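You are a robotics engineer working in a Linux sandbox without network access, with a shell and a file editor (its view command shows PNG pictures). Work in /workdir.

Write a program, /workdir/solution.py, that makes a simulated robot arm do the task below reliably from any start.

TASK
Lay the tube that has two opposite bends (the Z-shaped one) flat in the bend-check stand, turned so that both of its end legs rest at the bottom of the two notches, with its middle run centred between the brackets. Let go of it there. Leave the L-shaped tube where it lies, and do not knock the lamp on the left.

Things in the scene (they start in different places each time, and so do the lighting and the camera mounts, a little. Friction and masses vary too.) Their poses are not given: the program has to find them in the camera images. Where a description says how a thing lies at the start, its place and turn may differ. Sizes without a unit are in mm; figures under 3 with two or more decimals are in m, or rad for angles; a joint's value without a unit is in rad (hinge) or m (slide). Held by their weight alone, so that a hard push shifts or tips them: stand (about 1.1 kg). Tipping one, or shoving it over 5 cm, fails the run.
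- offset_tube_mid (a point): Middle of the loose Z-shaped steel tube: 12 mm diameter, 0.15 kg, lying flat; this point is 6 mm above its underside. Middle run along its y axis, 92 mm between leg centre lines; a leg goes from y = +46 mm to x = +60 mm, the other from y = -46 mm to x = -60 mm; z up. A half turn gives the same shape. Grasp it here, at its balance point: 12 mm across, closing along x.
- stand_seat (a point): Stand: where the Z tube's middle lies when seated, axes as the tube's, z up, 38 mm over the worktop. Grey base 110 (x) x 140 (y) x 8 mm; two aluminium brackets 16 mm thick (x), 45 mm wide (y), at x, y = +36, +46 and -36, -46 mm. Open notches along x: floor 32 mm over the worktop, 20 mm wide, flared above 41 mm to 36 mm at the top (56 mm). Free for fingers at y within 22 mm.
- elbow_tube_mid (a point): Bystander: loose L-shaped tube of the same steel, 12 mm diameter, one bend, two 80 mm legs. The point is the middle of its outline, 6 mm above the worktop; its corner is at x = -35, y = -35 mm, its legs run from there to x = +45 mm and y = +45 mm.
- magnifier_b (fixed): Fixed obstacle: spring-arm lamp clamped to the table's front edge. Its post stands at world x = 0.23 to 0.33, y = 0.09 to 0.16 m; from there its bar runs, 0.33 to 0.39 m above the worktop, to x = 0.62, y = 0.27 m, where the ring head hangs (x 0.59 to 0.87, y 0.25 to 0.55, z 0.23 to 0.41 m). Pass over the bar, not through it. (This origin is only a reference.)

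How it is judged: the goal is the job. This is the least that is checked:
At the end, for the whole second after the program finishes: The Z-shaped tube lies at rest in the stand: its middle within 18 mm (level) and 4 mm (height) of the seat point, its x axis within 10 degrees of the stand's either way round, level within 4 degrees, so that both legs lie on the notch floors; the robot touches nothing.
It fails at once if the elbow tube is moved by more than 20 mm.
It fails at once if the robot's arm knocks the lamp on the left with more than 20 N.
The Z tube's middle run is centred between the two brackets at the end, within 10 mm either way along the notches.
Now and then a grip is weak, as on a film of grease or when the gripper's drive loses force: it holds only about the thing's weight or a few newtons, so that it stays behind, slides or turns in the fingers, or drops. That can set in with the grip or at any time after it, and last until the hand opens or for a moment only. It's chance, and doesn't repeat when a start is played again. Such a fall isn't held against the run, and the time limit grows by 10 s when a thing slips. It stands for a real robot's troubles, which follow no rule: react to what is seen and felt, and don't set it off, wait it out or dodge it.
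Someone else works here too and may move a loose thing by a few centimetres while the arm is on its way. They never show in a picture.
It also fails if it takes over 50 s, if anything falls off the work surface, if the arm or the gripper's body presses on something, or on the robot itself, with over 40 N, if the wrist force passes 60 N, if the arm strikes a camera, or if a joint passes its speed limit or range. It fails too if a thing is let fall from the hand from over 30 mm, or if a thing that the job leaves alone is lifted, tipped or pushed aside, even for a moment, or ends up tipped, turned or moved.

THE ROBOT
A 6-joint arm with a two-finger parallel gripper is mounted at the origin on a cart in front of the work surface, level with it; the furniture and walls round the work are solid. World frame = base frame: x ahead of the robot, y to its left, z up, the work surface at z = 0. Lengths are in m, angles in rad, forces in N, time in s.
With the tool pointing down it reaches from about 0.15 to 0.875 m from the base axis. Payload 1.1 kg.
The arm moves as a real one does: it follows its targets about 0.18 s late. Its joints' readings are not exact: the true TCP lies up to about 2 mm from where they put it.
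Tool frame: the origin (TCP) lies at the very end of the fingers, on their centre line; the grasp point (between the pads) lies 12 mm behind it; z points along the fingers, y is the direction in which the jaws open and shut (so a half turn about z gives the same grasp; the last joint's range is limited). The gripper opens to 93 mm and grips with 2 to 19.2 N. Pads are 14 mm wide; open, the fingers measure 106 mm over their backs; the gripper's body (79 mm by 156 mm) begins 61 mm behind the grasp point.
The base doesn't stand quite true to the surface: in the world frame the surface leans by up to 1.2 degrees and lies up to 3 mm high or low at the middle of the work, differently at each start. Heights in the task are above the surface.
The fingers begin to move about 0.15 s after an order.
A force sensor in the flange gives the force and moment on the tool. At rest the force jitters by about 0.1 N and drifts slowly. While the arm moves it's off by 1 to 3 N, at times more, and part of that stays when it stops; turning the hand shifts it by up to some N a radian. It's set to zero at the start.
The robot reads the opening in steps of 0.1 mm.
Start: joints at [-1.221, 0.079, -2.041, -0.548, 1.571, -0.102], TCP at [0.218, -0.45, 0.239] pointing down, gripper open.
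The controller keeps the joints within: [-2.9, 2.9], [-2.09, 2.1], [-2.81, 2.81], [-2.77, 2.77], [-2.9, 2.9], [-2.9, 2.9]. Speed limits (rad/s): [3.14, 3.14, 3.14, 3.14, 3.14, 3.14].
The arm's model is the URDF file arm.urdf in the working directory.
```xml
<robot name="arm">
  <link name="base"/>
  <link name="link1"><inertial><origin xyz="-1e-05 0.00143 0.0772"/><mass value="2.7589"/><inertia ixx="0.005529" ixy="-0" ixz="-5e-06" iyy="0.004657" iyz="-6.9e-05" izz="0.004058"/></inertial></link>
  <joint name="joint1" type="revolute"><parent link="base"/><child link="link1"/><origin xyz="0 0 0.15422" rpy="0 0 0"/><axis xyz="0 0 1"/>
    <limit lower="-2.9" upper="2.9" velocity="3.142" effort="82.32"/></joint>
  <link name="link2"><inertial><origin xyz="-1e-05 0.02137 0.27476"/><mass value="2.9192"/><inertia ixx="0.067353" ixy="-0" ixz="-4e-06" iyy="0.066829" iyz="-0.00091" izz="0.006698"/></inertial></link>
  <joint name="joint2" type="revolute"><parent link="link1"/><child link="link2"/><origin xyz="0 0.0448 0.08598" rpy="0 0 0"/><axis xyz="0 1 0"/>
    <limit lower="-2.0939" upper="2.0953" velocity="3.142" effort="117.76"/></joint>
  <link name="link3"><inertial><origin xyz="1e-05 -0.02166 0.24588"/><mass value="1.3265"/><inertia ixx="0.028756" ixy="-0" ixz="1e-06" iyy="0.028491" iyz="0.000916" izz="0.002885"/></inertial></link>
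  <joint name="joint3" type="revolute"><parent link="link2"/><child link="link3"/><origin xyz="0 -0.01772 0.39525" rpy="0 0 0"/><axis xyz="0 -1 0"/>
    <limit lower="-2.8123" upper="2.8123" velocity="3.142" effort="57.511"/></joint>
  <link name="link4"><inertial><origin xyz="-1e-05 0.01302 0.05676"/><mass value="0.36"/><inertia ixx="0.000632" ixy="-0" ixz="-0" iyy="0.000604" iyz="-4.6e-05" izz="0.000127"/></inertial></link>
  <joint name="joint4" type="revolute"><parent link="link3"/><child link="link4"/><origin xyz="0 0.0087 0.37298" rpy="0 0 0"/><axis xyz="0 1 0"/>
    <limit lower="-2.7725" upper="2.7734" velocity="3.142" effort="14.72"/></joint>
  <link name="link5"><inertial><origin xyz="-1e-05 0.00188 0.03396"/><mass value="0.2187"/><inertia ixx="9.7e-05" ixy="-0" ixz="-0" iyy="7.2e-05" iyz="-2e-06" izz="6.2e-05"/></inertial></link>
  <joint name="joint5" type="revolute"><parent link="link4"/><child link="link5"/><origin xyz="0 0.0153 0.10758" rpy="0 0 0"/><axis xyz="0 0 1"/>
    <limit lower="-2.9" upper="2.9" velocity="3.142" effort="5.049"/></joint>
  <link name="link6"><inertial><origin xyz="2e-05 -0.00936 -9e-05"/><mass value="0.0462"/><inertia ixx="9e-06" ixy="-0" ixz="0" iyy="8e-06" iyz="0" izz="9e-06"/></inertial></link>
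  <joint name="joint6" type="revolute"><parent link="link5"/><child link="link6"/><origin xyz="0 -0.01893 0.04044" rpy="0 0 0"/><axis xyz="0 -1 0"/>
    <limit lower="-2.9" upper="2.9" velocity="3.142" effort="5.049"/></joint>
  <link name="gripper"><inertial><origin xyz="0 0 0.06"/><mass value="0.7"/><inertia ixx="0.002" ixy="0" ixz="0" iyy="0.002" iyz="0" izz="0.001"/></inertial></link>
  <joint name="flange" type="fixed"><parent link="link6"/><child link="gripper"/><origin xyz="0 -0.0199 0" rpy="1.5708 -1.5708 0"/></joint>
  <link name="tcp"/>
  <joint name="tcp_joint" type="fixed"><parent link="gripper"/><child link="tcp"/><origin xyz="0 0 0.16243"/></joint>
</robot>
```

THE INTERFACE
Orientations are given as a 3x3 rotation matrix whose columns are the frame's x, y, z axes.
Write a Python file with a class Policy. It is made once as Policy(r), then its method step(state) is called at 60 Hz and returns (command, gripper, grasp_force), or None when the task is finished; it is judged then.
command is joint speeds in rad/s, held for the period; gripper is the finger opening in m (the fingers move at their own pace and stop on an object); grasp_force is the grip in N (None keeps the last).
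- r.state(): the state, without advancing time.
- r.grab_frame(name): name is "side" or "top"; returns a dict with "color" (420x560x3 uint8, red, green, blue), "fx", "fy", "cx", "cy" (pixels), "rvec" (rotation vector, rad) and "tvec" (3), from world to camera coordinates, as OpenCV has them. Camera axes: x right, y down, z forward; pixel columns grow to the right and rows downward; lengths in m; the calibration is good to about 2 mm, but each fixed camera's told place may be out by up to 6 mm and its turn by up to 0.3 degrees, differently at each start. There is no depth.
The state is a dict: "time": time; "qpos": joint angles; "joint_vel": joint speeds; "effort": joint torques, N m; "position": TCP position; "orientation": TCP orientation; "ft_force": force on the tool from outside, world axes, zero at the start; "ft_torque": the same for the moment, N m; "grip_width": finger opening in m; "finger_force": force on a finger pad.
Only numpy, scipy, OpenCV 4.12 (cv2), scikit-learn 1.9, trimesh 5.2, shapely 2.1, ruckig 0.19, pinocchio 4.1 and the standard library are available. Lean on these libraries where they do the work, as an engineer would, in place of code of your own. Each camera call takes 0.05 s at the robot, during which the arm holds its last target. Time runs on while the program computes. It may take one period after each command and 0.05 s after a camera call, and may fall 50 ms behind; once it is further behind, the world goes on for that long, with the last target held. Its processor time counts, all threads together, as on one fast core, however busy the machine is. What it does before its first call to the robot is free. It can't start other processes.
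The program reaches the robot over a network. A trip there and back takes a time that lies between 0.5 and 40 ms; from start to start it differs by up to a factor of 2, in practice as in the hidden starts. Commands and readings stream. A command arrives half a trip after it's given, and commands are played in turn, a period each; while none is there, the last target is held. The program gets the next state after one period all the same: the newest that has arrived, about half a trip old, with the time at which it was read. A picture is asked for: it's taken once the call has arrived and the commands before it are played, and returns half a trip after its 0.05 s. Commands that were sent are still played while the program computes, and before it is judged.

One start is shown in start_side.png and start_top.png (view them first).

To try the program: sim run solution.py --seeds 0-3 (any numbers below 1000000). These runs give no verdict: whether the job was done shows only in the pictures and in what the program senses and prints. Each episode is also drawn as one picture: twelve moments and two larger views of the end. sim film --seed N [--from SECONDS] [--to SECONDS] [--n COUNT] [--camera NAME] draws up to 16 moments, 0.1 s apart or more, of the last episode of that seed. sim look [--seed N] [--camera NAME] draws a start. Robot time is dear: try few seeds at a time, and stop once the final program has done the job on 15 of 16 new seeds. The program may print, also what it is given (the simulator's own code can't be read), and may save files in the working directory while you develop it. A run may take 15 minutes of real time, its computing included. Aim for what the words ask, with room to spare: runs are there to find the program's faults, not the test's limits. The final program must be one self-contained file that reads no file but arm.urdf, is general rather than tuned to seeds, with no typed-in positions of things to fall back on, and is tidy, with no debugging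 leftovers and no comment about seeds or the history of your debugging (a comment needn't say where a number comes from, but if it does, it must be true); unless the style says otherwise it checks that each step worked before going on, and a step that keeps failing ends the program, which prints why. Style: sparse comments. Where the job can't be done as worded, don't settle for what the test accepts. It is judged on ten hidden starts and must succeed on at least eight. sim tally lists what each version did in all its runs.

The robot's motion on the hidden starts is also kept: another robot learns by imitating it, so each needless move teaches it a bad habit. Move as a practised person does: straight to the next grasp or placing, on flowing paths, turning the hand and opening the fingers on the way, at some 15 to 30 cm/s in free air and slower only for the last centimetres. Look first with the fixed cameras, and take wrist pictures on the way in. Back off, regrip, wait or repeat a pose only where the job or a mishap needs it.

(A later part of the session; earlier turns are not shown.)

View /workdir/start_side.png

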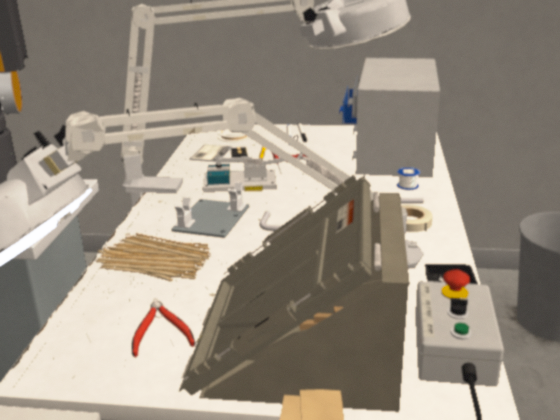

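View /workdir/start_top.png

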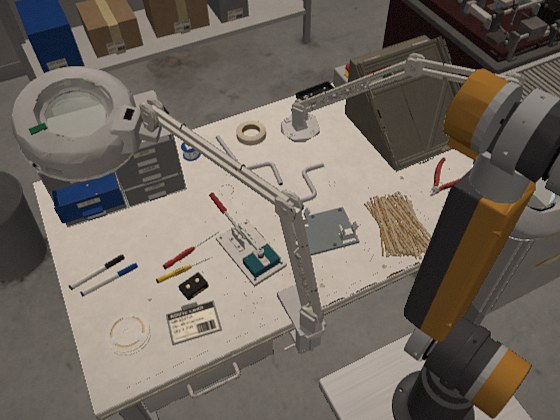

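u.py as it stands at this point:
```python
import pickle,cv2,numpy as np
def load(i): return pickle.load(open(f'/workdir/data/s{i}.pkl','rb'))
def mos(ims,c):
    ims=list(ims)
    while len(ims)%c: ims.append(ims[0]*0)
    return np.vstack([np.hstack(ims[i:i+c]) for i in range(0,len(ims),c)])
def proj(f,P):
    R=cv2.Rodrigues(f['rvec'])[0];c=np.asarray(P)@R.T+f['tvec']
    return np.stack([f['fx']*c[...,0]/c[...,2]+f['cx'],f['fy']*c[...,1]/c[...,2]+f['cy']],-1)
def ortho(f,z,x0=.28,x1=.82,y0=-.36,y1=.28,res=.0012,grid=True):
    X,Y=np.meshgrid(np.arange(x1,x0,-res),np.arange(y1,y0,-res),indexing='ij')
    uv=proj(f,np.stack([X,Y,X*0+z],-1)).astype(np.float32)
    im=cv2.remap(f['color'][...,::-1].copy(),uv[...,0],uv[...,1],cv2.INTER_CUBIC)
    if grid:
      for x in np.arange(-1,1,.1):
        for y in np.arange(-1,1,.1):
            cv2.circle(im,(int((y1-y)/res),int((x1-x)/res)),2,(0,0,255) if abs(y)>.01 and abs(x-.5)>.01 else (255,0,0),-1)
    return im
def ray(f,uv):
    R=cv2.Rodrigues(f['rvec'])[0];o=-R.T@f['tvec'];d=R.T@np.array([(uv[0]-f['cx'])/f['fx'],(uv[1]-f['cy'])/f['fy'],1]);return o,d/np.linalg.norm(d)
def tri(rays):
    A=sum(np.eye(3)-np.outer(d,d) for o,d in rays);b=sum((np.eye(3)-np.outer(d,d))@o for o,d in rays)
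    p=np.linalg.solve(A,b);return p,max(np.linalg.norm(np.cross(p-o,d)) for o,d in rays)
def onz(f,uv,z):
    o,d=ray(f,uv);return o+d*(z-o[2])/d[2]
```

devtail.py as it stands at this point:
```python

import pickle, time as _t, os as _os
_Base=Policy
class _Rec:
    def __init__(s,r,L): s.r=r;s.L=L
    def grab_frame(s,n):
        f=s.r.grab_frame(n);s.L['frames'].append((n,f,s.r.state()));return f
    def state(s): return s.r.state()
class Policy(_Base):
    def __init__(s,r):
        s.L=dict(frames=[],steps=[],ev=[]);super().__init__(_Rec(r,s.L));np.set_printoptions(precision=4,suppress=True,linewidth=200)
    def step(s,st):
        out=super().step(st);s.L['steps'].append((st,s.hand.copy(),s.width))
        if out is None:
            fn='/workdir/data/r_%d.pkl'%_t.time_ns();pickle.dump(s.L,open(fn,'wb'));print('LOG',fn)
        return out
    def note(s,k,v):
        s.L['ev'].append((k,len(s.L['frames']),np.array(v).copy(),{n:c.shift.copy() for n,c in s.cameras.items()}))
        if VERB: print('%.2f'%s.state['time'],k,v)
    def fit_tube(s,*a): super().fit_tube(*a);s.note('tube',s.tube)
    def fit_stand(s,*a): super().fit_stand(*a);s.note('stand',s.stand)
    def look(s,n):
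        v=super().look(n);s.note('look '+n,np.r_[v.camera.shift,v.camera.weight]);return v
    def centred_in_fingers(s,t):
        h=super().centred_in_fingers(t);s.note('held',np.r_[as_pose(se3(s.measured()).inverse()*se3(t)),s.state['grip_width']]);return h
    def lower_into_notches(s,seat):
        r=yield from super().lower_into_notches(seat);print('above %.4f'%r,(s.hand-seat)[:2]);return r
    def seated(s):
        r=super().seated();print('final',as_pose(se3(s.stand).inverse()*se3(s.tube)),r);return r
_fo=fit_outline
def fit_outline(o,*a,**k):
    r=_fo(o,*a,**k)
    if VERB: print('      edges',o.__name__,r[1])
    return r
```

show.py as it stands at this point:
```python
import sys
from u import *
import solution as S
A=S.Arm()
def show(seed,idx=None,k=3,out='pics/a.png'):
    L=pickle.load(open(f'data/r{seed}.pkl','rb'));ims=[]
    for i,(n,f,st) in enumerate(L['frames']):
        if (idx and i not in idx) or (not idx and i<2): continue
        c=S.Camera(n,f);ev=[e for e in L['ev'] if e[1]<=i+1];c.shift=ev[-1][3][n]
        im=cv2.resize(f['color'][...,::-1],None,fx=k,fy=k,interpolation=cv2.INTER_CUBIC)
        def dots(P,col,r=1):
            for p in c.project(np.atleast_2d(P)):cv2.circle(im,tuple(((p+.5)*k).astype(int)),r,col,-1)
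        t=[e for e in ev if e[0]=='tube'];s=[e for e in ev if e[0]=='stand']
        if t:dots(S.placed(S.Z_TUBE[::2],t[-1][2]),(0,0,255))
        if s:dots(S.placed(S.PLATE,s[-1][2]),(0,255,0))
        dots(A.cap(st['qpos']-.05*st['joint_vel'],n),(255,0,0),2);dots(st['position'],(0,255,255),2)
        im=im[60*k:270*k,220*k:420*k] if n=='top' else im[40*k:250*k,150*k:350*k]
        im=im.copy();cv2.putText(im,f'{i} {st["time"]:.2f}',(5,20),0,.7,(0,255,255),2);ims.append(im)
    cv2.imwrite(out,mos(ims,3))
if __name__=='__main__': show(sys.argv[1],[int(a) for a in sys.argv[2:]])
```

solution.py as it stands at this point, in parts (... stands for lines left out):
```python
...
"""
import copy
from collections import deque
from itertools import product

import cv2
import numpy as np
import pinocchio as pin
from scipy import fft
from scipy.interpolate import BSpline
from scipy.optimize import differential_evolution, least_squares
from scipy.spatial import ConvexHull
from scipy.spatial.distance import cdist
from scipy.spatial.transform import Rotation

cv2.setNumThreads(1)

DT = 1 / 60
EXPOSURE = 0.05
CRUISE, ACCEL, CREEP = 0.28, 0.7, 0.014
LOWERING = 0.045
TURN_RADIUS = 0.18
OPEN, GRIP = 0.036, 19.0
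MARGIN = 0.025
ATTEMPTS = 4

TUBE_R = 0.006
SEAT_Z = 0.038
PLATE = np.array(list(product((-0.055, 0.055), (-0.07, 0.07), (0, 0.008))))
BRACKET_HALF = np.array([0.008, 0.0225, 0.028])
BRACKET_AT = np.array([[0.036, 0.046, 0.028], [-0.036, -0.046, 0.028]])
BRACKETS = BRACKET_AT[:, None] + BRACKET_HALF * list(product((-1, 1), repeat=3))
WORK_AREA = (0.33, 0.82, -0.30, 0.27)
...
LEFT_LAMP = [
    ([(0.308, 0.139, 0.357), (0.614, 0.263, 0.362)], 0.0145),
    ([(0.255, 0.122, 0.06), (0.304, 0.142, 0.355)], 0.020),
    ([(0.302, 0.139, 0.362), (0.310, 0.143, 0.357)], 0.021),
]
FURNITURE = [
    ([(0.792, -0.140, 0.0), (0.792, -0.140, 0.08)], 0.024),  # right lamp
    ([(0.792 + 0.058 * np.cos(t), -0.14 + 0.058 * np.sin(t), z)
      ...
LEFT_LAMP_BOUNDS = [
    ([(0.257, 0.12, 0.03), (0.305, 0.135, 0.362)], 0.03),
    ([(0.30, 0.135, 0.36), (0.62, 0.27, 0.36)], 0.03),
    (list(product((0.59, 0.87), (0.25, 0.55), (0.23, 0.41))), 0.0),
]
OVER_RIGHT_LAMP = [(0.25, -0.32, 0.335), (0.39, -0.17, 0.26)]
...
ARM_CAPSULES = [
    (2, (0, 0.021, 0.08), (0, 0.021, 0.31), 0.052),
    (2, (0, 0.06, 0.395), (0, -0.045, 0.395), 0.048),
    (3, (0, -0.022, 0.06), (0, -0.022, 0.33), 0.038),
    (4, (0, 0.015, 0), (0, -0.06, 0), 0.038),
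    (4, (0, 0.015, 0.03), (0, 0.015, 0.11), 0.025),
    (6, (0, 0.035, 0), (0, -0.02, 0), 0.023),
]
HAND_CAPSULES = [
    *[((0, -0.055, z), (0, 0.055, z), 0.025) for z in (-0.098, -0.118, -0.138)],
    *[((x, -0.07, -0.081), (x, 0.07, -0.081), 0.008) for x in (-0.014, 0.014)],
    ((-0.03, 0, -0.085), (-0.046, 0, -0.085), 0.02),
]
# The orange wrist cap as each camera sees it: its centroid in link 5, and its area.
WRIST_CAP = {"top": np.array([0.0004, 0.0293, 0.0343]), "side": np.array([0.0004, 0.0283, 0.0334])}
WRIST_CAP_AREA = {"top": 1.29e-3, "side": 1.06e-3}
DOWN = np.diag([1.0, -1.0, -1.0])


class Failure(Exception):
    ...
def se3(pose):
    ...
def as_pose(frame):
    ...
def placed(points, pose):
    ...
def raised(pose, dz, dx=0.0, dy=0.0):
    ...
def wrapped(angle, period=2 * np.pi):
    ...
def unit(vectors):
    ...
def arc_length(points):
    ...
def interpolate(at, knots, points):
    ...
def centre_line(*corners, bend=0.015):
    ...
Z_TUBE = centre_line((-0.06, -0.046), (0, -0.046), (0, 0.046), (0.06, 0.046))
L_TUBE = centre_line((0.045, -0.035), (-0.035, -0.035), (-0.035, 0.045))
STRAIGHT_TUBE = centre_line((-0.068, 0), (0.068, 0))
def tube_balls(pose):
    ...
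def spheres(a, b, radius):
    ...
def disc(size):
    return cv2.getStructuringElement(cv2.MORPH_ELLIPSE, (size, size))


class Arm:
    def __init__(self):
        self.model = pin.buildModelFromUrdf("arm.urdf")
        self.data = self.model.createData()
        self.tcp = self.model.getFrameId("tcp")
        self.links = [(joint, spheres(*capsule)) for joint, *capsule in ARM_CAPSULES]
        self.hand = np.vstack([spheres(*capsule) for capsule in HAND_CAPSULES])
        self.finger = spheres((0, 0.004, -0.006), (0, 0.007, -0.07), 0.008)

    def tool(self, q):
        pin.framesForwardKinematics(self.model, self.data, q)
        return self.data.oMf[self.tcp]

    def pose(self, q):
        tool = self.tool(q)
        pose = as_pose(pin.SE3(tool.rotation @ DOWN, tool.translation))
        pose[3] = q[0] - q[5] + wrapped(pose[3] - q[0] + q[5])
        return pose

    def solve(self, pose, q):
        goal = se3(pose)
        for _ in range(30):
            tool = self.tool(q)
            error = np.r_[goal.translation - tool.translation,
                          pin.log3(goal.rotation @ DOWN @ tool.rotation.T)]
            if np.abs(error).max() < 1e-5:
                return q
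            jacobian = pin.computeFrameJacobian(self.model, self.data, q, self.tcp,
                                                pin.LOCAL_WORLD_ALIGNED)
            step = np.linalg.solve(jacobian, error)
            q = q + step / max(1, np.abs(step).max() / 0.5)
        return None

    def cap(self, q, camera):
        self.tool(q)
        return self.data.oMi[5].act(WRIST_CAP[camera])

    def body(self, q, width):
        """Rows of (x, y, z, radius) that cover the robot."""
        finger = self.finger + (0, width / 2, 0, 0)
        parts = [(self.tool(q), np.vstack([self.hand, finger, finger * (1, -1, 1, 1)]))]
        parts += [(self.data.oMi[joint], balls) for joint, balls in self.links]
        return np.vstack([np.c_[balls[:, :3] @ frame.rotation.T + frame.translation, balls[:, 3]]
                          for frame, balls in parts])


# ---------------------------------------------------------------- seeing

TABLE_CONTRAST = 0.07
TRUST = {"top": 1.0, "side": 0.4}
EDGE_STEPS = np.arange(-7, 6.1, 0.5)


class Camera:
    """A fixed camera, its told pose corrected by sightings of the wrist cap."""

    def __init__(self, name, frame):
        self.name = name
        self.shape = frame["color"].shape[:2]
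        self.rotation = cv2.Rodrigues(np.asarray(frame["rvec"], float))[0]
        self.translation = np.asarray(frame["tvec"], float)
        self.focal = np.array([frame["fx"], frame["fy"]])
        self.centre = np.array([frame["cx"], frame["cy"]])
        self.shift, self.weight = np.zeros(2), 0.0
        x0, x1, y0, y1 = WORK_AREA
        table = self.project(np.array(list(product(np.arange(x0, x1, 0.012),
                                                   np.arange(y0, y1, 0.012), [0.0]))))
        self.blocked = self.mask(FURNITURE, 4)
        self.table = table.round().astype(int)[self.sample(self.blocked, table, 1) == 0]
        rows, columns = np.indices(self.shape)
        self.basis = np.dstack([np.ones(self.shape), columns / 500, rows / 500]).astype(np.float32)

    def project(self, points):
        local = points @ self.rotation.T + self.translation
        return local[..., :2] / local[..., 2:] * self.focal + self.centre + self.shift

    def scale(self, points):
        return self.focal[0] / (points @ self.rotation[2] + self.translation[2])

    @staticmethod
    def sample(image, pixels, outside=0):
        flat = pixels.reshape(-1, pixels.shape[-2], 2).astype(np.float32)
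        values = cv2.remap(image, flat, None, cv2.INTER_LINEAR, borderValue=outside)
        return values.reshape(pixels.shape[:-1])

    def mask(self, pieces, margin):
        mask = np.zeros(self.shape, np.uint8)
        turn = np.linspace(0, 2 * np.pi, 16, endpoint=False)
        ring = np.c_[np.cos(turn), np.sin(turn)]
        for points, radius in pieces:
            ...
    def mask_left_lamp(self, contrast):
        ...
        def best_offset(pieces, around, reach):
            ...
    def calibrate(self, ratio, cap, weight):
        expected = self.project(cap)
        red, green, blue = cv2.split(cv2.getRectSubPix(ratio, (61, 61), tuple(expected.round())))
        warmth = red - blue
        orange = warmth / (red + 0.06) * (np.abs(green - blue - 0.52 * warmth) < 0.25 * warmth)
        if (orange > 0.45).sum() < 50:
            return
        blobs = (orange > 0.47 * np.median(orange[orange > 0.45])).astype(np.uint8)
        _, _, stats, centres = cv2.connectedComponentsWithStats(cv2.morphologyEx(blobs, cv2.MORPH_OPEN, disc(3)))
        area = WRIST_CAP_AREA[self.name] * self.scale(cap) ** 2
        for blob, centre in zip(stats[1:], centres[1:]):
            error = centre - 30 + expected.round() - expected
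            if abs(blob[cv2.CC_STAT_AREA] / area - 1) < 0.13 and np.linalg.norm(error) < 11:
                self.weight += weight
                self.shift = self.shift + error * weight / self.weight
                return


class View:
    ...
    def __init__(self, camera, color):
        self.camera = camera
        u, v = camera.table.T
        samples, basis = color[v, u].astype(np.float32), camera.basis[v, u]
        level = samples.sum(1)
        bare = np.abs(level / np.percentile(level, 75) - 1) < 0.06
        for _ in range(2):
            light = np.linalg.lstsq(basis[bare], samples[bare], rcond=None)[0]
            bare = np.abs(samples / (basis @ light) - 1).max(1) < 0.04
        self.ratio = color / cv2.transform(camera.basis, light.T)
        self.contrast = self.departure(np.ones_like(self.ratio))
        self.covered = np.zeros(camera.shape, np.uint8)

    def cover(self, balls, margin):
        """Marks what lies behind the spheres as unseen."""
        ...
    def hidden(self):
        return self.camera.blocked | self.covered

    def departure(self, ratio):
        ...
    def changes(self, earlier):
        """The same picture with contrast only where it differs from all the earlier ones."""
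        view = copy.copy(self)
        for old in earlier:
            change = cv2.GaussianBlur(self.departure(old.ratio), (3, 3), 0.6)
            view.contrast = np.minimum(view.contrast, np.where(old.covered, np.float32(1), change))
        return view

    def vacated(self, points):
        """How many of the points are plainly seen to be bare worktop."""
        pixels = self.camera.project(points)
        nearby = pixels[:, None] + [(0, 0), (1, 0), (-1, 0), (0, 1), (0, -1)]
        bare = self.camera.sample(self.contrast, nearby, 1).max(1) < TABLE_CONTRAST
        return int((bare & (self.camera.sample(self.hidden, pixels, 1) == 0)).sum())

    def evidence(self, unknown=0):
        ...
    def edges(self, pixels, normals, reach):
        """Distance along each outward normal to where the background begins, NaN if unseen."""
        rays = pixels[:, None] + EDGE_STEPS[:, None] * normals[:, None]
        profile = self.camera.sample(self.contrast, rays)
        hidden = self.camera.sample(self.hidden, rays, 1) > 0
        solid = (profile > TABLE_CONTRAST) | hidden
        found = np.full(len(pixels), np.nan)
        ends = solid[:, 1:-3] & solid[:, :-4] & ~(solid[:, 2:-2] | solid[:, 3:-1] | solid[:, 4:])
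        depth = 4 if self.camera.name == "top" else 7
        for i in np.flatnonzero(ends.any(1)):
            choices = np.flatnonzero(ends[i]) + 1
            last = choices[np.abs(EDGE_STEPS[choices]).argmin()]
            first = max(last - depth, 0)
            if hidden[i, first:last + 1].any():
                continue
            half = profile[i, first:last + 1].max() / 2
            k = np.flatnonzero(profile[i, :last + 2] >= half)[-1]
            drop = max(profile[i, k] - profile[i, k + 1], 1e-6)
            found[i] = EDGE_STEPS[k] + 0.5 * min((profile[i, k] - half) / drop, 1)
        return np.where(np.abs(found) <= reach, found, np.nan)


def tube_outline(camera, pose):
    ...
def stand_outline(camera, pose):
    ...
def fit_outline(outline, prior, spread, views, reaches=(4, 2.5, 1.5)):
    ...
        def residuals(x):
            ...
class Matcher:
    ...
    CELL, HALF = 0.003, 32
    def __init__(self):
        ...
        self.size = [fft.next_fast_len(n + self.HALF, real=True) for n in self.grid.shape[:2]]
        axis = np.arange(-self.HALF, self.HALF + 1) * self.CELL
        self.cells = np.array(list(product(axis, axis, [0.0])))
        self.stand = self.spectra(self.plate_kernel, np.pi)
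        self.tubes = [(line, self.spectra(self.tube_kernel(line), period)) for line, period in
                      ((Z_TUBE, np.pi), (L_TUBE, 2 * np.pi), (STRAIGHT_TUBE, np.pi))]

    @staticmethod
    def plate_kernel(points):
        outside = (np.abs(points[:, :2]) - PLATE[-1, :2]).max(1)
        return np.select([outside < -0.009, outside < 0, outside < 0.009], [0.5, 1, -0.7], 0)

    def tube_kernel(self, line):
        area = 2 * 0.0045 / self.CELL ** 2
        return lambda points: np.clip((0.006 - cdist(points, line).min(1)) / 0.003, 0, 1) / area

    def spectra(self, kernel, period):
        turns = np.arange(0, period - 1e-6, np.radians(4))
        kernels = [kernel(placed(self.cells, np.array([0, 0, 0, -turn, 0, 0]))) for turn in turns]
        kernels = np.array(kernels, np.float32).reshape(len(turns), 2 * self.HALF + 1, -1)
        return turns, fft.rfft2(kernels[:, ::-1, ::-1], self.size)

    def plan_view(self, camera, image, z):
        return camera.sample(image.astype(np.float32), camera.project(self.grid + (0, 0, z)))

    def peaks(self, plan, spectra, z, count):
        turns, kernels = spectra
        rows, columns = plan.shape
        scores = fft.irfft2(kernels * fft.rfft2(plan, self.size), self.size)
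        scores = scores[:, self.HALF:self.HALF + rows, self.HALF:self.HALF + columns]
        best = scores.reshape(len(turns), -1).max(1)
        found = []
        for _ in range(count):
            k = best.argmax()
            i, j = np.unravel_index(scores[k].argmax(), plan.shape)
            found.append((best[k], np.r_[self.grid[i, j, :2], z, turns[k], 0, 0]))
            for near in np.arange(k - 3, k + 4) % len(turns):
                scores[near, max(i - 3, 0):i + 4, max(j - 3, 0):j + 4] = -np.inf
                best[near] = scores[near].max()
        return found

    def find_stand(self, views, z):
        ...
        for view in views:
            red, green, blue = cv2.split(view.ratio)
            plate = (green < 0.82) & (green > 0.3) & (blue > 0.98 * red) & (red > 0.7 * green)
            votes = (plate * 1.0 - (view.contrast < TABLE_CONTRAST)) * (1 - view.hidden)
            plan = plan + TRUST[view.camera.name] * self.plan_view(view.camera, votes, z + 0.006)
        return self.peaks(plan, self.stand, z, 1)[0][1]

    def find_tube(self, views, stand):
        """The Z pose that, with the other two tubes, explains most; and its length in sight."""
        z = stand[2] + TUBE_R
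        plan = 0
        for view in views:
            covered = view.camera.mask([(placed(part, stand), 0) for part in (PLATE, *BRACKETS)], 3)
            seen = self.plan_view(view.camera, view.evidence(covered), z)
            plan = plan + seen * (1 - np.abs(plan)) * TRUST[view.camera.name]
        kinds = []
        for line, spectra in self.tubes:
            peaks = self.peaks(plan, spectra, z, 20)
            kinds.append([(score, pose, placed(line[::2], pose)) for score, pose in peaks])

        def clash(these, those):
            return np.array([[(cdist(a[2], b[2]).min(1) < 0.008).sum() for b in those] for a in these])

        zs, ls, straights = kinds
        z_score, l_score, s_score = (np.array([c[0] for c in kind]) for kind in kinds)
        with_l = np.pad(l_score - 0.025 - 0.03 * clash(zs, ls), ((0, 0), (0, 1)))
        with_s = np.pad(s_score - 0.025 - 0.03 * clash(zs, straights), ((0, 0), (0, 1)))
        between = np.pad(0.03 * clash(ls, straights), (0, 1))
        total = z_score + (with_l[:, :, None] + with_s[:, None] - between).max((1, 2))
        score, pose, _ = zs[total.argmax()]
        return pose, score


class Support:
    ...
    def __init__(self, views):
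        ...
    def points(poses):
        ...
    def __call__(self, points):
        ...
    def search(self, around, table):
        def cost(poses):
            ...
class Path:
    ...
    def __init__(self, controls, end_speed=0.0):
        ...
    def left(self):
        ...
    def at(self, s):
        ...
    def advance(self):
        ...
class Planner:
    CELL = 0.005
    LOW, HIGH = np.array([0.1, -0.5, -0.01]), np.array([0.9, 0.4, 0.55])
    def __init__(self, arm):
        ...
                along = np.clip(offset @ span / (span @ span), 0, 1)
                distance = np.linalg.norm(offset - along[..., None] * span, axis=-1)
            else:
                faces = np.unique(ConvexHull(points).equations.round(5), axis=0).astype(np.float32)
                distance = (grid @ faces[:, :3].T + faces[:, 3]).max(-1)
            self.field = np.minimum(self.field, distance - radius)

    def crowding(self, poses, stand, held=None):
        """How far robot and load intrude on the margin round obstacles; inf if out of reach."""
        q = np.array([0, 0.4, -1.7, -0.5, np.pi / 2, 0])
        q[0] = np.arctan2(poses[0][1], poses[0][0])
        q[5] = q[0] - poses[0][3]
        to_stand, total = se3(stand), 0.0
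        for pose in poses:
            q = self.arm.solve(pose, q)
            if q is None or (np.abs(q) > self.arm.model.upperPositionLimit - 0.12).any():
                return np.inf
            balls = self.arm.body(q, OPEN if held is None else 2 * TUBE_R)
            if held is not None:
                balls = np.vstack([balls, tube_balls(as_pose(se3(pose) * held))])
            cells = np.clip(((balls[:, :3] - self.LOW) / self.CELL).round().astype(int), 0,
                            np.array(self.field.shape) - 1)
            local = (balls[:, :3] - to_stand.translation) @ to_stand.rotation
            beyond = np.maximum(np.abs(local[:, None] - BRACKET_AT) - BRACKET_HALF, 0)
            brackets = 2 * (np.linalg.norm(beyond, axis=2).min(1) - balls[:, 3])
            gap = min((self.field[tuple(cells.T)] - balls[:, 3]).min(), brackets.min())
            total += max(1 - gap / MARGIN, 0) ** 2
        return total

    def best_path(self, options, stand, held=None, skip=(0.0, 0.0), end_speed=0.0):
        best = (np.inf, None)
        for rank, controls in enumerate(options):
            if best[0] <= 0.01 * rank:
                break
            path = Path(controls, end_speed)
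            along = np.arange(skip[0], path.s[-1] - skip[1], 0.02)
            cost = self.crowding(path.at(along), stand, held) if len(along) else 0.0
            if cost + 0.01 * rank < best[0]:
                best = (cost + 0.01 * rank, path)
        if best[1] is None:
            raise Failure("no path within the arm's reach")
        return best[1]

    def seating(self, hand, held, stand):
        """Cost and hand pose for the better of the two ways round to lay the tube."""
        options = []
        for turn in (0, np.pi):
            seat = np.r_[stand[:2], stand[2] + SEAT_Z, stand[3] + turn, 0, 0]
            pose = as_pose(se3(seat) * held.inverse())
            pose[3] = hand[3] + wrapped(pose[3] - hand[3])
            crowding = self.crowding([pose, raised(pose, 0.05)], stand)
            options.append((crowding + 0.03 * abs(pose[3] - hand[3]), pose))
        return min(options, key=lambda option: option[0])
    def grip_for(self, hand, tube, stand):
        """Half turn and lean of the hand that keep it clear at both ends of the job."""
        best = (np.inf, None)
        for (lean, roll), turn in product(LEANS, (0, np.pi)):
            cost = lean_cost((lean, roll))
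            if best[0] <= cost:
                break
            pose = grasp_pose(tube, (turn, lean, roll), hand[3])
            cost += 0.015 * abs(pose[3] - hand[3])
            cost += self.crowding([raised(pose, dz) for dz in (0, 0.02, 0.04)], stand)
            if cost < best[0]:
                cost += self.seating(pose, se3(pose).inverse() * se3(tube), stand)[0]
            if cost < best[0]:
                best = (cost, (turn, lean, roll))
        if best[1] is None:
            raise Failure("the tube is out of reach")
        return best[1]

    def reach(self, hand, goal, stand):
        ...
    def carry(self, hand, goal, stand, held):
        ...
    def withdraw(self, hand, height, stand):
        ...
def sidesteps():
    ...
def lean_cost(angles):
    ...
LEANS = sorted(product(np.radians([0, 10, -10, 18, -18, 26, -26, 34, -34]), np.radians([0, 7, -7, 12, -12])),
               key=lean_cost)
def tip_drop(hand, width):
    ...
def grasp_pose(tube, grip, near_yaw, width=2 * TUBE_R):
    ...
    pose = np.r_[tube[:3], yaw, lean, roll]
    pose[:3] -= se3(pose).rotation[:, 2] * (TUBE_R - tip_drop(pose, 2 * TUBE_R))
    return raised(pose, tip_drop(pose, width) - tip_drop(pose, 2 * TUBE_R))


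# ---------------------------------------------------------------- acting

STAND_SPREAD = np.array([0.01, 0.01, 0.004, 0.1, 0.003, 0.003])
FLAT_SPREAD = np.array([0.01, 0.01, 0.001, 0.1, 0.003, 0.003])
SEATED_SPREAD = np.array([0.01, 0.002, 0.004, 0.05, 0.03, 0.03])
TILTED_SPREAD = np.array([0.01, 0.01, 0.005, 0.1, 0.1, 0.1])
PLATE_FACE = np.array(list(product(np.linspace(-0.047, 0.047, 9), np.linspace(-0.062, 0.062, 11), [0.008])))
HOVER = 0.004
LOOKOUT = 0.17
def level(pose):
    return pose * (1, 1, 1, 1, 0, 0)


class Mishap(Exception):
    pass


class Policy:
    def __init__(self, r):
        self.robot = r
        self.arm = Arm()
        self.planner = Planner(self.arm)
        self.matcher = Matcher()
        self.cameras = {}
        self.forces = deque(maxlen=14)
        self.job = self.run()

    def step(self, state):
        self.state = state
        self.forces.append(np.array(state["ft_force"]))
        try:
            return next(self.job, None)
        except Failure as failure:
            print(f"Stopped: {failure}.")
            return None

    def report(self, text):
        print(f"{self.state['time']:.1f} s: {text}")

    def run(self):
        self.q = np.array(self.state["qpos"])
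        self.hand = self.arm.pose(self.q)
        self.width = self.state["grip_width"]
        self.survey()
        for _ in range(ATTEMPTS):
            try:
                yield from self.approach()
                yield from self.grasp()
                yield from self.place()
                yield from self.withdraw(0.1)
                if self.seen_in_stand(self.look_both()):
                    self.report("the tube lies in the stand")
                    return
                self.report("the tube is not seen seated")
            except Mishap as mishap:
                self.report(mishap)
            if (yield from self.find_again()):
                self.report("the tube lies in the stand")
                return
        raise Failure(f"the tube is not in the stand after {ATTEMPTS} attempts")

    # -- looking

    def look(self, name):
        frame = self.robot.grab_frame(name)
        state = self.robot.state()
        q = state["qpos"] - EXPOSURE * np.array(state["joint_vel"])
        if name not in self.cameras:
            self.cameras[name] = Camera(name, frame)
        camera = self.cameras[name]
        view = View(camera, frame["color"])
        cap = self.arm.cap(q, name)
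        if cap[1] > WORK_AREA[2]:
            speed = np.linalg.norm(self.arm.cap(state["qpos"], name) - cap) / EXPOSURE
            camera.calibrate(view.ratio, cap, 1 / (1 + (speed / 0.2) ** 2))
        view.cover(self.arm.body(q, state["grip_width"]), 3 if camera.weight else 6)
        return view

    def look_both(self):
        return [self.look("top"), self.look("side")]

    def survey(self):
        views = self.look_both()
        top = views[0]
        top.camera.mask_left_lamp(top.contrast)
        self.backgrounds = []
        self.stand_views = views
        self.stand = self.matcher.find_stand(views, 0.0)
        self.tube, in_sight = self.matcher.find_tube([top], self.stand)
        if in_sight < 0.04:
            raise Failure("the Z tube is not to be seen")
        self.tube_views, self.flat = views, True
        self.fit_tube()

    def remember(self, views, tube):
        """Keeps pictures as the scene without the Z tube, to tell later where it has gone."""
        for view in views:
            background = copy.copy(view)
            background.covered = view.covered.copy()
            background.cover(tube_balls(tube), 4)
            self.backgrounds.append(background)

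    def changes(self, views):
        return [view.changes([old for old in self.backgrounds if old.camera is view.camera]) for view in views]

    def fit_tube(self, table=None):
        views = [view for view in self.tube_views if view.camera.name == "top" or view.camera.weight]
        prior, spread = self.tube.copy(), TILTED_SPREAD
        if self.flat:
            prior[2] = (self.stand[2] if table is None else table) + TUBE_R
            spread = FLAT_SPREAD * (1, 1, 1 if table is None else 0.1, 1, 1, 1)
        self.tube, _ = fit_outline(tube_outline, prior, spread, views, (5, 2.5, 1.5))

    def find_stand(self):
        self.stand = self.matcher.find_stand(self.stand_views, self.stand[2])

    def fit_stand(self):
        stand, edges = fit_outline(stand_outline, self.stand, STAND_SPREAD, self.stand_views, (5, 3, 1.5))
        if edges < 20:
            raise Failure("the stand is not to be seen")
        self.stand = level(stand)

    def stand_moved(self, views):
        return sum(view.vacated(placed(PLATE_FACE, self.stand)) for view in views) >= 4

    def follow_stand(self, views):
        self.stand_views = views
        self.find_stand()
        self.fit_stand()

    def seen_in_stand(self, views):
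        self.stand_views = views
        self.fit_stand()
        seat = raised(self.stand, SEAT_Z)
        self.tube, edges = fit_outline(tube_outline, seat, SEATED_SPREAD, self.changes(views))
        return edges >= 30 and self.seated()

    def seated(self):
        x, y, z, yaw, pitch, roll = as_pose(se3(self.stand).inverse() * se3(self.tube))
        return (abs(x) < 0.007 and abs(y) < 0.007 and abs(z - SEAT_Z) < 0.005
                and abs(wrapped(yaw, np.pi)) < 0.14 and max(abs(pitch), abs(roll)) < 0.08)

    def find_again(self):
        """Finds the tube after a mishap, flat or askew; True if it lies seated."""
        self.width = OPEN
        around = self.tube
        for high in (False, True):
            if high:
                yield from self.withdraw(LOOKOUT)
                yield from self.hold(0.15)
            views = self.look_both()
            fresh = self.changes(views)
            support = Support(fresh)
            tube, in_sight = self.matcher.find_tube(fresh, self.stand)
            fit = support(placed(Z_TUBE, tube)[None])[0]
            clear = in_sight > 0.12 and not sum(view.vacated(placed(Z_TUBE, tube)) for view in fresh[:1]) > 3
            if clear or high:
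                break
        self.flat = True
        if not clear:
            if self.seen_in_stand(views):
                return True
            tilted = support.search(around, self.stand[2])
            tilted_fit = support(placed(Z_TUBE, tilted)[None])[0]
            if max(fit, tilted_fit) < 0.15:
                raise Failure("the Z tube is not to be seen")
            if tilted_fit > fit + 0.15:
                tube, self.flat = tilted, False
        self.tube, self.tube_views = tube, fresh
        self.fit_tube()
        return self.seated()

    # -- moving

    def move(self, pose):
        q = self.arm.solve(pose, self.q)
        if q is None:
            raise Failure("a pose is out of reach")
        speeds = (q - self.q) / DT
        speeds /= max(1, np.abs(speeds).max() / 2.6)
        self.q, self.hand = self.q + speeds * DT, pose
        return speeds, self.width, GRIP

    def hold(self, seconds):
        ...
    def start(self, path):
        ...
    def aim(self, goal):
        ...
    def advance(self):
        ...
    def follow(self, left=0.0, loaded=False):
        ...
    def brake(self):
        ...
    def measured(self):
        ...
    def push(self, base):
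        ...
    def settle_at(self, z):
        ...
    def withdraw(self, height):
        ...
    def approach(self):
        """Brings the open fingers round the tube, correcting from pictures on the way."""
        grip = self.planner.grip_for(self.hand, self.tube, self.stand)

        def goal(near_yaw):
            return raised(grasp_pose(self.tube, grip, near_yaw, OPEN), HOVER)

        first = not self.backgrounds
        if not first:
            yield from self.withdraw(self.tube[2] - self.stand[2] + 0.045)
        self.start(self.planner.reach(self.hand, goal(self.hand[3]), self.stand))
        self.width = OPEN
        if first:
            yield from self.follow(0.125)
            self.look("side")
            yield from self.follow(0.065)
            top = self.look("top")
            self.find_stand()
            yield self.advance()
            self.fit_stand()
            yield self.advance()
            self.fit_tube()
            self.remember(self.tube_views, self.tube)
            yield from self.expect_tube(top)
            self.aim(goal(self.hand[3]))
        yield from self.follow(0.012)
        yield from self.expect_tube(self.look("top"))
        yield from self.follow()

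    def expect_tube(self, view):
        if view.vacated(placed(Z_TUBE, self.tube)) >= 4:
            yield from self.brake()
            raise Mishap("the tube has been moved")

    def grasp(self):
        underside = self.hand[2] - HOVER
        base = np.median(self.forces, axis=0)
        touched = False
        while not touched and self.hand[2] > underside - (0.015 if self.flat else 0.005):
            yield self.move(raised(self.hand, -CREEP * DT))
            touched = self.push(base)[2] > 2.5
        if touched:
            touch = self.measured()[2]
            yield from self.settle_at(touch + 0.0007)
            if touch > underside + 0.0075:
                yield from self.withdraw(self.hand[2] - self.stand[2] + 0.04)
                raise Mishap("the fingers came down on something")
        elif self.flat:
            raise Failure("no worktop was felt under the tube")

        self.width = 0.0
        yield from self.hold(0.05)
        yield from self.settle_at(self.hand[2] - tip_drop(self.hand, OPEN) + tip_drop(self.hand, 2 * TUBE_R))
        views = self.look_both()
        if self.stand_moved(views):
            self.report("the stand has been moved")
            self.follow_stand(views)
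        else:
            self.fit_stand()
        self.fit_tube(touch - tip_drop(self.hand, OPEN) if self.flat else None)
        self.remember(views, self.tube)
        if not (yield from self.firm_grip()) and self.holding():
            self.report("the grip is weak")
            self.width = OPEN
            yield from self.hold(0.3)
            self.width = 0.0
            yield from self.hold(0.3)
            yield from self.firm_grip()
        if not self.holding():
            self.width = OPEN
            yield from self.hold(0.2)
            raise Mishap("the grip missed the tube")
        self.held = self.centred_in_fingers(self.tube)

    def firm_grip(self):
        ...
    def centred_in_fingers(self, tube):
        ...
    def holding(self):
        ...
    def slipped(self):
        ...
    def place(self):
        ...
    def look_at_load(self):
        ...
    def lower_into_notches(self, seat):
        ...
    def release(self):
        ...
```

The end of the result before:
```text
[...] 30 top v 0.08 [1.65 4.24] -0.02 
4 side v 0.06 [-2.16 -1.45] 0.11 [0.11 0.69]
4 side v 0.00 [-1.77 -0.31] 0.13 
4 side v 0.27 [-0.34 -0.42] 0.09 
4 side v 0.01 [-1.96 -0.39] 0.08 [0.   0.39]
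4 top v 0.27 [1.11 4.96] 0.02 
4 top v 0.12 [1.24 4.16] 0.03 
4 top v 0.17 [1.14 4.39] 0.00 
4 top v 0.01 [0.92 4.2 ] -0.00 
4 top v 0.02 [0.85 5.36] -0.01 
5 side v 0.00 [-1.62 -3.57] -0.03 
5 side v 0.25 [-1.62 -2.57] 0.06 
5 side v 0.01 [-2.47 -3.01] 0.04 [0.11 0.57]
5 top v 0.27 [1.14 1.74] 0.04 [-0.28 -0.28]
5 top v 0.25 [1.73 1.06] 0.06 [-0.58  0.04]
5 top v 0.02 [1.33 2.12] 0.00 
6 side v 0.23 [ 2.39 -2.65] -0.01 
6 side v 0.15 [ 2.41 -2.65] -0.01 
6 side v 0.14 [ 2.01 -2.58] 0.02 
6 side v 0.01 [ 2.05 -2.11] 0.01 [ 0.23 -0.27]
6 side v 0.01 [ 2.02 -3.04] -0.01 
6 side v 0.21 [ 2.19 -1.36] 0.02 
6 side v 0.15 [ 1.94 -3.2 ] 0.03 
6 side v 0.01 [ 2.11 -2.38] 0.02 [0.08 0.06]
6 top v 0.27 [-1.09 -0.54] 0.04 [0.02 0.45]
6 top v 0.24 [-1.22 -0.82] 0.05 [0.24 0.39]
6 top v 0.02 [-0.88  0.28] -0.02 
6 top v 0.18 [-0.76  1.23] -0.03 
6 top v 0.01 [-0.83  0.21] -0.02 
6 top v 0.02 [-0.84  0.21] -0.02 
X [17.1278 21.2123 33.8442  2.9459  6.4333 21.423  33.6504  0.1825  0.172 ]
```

```bash
cd /workdir; cat > ed.py <<'E'
s=open('/workdir/solution.py').read()
def rep(a,b):
    global s
    assert s.count(a)==1,(s.count(a),a)
    s=s.replace(a,b)
def between(a,b,new):
    global s
    i=s.index(a);j=s.index(b,i) if b else len(s);s=s[:i]+new+s[j:]
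def save(): open('/workdir/solution.py','w').write(s)
E
python - <<'E'
from ed import *
between("# The orange wrist cap as","DOWN =",'''# The orange wrist cap in link 5, a disc with a tab; it shows a little larger than this in pictures.
CAP_PARTS = [
    np.array([(0.0171 * np.cos(t), y, 0.0404 + 0.0171 * np.sin(t))
              for t in np.arange(16) * np.pi / 8 for y in (0.0212, 0.0338)]),
    np.array(list(product((-0.003, 0.003), (0.0214, 0.0337), (0.0064, 0.03)))),
]
CAP_BLOOM = 1.18
''')
rep("import pinocchio as pin\n","import pinocchio as pin\nimport shapely\n")
between("    def cap(self","    def body",'''    def cap(self, q):
        self.tool(q)
        link = self.data.oMi[5]
        return [part @ link.rotation.T + link.translation for part in CAP_PARTS]

''')
rep('''        expected = self.project(cap)
''','''        outline = shapely.union_all([shapely.MultiPoint(self.project(part)).convex_hull for part in cap])
        expected = np.array(outline.centroid.coords[0])
''')
rep('''        area = WRIST_CAP_AREA[self.name] * self.scale(cap) ** 2
''','''        area = CAP_BLOOM * outline.area
''')
rep("/ area - 1) < 0.13","/ area - 1) < 0.15")
rep('''        self.focal = np.array''','''        self.position = -self.translation @ self.rotation
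        self.focal = np.array''')
rep('''        cap = self.arm.cap(q, name)
        if cap[1] > WORK_AREA[2]:
            speed = np.linalg.norm(self.arm.cap(state["qpos"], name) - cap) / EXPOSURE
''','''        cap = self.arm.cap(q)
        if self.planner.cap_in_view(camera, q, 0.0):
            speed = np.linalg.norm(self.arm.cap(state["qpos"])[0][0] - cap[0][0]) / EXPOSURE
''')
# views
rep('''        self.covered = np.zeros(camera.shape, np.uint8)
''','''        self.covered = np.zeros(camera.shape, np.uint8)
        self.blocked = camera.blocked
        self.least_depth = None
''')
rep("self.camera.blocked | self.covered","self.blocked | self.covered")
between("        view = copy.copy(self)\n        for old","    def vacated",'''        view = copy.copy(self)
        changed = np.ones_like(self.covered)
        for old in earlier:
            change = cv2.GaussianBlur(self.departure(old.ratio), (3, 3), 0.6)
            view.contrast = np.minimum(view.contrast, np.where(old.covered, np.float32(1), change))
            changed &= change > TABLE_CONTRAST
        view.blocked = self.blocked & (1 - changed)
        view.slivers_count = True
        return view

''')
rep("self.least_depth = None","self.slivers_count = False")
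rep('''            if hidden[i, first:last + 1].any():
                continue
''','''            while self.slivers_count and first < last - 1 and hidden[i, first:last + 1].any():
                first += 1
            if hidden[i, first:last + 1].any():
                continue
''')
rep('''k = np.flatnonzero(profile[i, :last + 2] >= half)[-1]''','''k = np.flatnonzero(profile[i, :last + 2] >= half)[-1]''')
rep('''        hidden = self.camera.sample(self.hidden, rays, 1) > 0''','''        hidden = self.camera.sample(self.hidden, rays, 1) > 0''')
# prior
rep("def peaks(self, plan, spectra, z, count):","def peaks(self, plan, spectra, z, count, near=None):")
rep('''        best = scores.reshape(''','''        if near is not None:
            scores -= 0.25 * np.linalg.norm(self.grid[..., :2] - near[:2], axis=2)
            scores -= 0.03 * np.abs(wrapped(turns - near[3], np.pi))[:, None, None]
        best = scores.reshape(''')
rep("def find_tube(self, views, stand):","def find_tube(self, views, stand, near=None):")
rep("self.peaks(plan, spectra, z, 20)","self.peaks(plan, spectra, z, 20, near if line is Z_TUBE else None)")
# planner
rep("def crowding(self, poses, stand, held=None):","def crowding(self, poses, stand, held=None, limit=np.inf):")
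between("        q = np.array([0, 0.4, -1.7","        to_stand, total",'''        q = self.arm.guess(poses[0])
''')
rep('''    def solve(self, pose, q):''','''    @staticmethod
    def guess(pose):
        bearing = np.arctan2(pose[1], pose[0])
        return np.array([bearing, 0.4, -1.7, -0.5, np.pi / 2, bearing - pose[3]])

    def solve(self, pose, q):''')
between("            cells = np.clip(","            local =","")
rep("(self.field[tuple(cells.T)] - balls[:, 3])","(self.room(balls[:, :3]) - balls[:, 3])")
rep('''            total += max(1 - gap / MARGIN, 0) ** 2
        return total
''','''            total += max(1 - gap / MARGIN, 0) ** 2
            if total > limit:
                break
        return total

    def room(self, points):
        cells = ((points - self.LOW) / self.CELL).round().astype(int)
        return self.field[tuple(np.clip(cells, 0, np.array(self.field.shape) - 1).T)]

    def cap_in_view(self, camera, q, spare):
        cap = self.arm.cap(q)[0].mean(0)
        pixel, border = camera.project(cap), (0.022 + spare) * camera.scale(cap)
        if (pixel < border).any() or (pixel > np.array(camera.shape[::-1]) - border).any():
            return False
        ray = cap + np.arange(0.06, 0.6, 0.01)[:, None] * unit(camera.position - cap)
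        balls = self.arm.body(q, OPEN)
        return min(self.room(ray).min(), (cdist(ray, balls[:, :3]) - balls[:, 3]).min()) > 0.008 + spare

    def sighting(self, camera, path, wanted):
        """Where on the path, as near as can be to the wanted distance from its end, to see the cap."""
        for left in sorted(np.arange(0.04, min(path.s[-1], 0.4), 0.015), key=lambda d: abs(d - wanted)):
            pose = path.at(path.s[-1] - left - LAG * CRUISE)
            q = self.arm.solve(pose, self.arm.guess(pose))
            if q is not None and self.cap_in_view(camera, q, 0.018):
                return left
        return wanted
''')
rep("EXPOSURE = 0.05\n","EXPOSURE = 0.05\nLAG = 0.18\n")
rep('''            along = np.arange(skip[0], path.s[-1] - skip[1], 0.02)
            cost = self.crowding(path.at(along), stand, held) if len(along) else 0.0
''','''            along = np.arange(skip[0], path.s[-1] - skip[1], 0.02)[::-1 if held is None else 1]
            cost = self.crowding(path.at(along), stand, held, best[0] - 0.01 * rank) if len(along) else 0.0
''')
rep("for dz in (0, 0.02, 0.04)], stand)","for dz in (0, 0.02, 0.04)], stand, limit=best[0] - cost)")
rep('''            cost += 0.015 * abs(pose[3] - hand[3])
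''','''            if tip_drop(pose, 2 * TUBE_R) > 0.0046:
                continue
            cost += 0.015 * abs(pose[3] - hand[3])
''')
# policy
between("    def fit_stand(self):","    def stand_moved",'''    def fit_stand(self, settled=True):
        """The worktop's height is left free only until it has been measured."""
        prior, spread = self.stand.copy(), STAND_SPREAD.copy()
        if not settled:
            prior[2], spread[2] = 0.0, 0.004
        stand, edges = fit_outline(stand_outline, prior, spread, self.stand_views, (5, 3, 1.5))
        if edges < 20:
            raise Failure("the stand is not to be seen")
        self.stand = level(stand)

''')
rep("STAND_SPREAD = np.array([0.01, 0.01, 0.004,","STAND_SPREAD = np.array([0.01, 0.01, 0.0003,")
between("    def find_again(self):","    # -- moving",'''    def find_again(self):
        """Finds the tube after a mishap, flat or askew; True if it lies seated."""
        self.width = OPEN
        around = self.tube
        near_stand = self.lifted and np.linalg.norm(around[:2] - self.stand[:2]) < 0.18
        for high in (False, True):
            if high:
                yield from self.withdraw(LOOKOUT)
                yield from self.hold(0.15)
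            views = self.look_both()
            if self.stand_moved(views):
                self.follow_stand(views)
            fresh = self.changes(views)
            tube, in_sight = self.matcher.find_tube(fresh, self.stand, around)
            line, top = placed(Z_TUBE, tube), fresh[0]
            behind_robot = top.camera.sample(top.covered, top.camera.project(line)).mean()
            clear = top.vacated(line) < 4 and (in_sight > 0.11 or (behind_robot < 0.1 and not near_stand))
            if clear:
                break
        self.flat = True
        if near_stand and not clear:
            if self.seen_in_stand(views):
                return True
            support = Support(fresh)
            tilted = support.search(around, self.stand[2])
            flat_fit, tilted_fit = support(support.points(np.array([tube, tilted])))
            if tilted_fit > max(flat_fit, 0.1) + 0.15:
                tube, self.flat = tilted, False
        if self.flat and in_sight < -0.01:
            raise Failure("the Z tube is not to be seen")
        self.tube, self.tube_views = tube, fresh
        if self.fit_tube() < 6:
            raise Failure("too little of the Z tube is to be seen")
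        return self.seated()

''')
rep('''        self.tube, _ = fit_outline(tube_outline, prior, spread, views, (5, 2.5, 1.5))
''','''        self.tube, edges = fit_outline(tube_outline, prior, spread, views, (5, 2.5, 1.5))
        return edges
''')
rep("self.tube_views, self.flat = views, True","self.tube_views, self.flat, self.lifted = views, True, False")
rep("if in_sight < 0.04:","if in_sight < 0.02:")
between("        if first:\n            yield from self.follow(0.125)","    def expect_tube",'''        if first:
            yield from self.calibrate_on_the_way()
            self.aim(goal(self.hand[3]))
        yield from self.follow(0.02)
        yield from self.expect_tube(self.look("top"))
        yield from self.follow()

    def calibrate_on_the_way(self):
        stops = [(self.planner.sighting(self.cameras[name], self.path, wanted), name)
                 for name, wanted in (("top", 0.115), ("side", 0.07))]
        views = {}
        for left, name in sorted(stops, reverse=True):
            yield from self.follow(left)
            views[name] = self.look(name)
        self.find_stand()
        yield self.advance()
        self.fit_stand(settled=False)
        yield self.advance()
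        self.fit_tube()
        self.remember(self.tube_views, self.tube)
        yield from self.expect_tube(views["top"])

''')
rep('''        if self.stand_moved(views):
            self.report("the stand has been moved")
            self.follow_stand(views)
        else:
            self.fit_stand()
''','''        if self.stand_moved(views):
            self.report("the stand has been moved")
            self.follow_stand(views)
        elif not self.lifted:
            self.fit_stand(settled=False)
''')
rep('''        self.held = self.centred_in_fingers(self.tube)

''','''        self.held, self.lifted = self.centred_in_fingers(self.tube), True

''')
save()
d=open('devtail.py').read()
d=d.replace("def fit_tube(s,*a): super().fit_tube(*a);s.note('tube',s.tube)","def fit_tube(s,*a): r=super().fit_tube(*a);s.note('tube',s.tube);return r").replace("def fit_stand(s,*a): super().fit_stand(*a)","def fit_stand(s,*a,**k): super().fit_stand(*a,**k)")
open('devtail.py','w').write(d)
E
sed -i "s/dots(A.cap(st\['qpos'\]-.05\*st\['joint_vel'\],n),(255,0,0),2);//" show.py
cat > rep3.py <<'E'
from u import *
import solution as S
np.set_printoptions(precision=4,suppress=True)
F=pickle.load(open('data/r3.pkl','rb'))['frames']
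class R:
    def grab_frame(s,n): s.f=s.q.pop(0);assert s.f[0]==n;return s.f[1]
    def state(s): return s.f[2]
r=R();P=S.Policy(r);r.q=list(F);P.state=F[0][2];P.survey();P.look('side');P.look('top');P.look_both();P.find_stand();P.fit_stand(False);P.fit_tube();print(P.stand,P.tube,[c.shift for c in P.cameras.values()]);P.remember(P.tube_views,P.tube);old=P.tube
r.q=list(F[4:])
try: next(P.find_again());print('moves')
except StopIteration: pass
print(P.tube,P.tube-old,P.fit_tube(),P.matcher.find_tube(P.tube_views,P.stand,old))
ims=[]
for v in P.tube_views:
    k=5;im=cv2.resize(np.dstack([(v.evidence()*127+127).astype(np.uint8)]*3),None,fx=k,fy=k,interpolation=0)
    for p in v.camera.project(S.placed(S.Z_TUBE,P.tube)):cv2.circle(im,tuple(((p+.5)*k).astype(int)),1,(0,0,255),-1)
    ims.append(im[100*k:270*k,200*k:380*k])
cv2.imwrite('pics/a.png',np.hstack(ims))
E
OMP_NUM_THREADS=1 python rep3.py; OMP_NUM_THREADS=1 python off.py 2 30 14 28 13 23 9 22 11| grep -v '^  '
```

View /workdir/pics/a.png

```text
[ 0.4934 -0.0111 -0.008   0.0594 -0.     -0.    ] [ 0.7036  0.0287 -0.0016  2.6019 -0.0001 -0.0001] [array([ 0.5163, -1.7044]), array([1.5186, 0.4901])]
[ 0.6908  0.0498 -0.0015  2.592  -0.0001  0.0001] [-0.0128  0.0211  0.0001 -0.0098 -0.0001  0.0002] 24 (array([ 0.693 ,  0.048 , -0.002 ,  2.5831,  0.    ,  0.    ]), np.float64(0.055057851881127925))
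init 11.47392201423645
Traceback (most recent call last):
  File "/workdir/off.py", line 16, in <module>
    print(i,P.tube[:4],P.stand[:4],'lean %d %d yaw %.1f>%.1f'%(np.degrees(g[1]),np.degrees(g[2]),goal[3],seat[3]),'sight %.3f'%P.matcher.find_tube([P.first['top']],P.stand)[1],'gap %.0f %.0f %.0f %.0f'%(gap([goal]),gap([seat]),gap(path.at(np.arange(0,path.s[-1],.01))),gap(cp.at(np.arange(0,cp.s[-1],.005)),held)),'t %.2f %.2f %.2f'%(t1-t,t2-t1,t3-t2))
                                                                                                                                                    ^^^^^^^
AttributeError: 'Policy' object has no attribute 'first'
```

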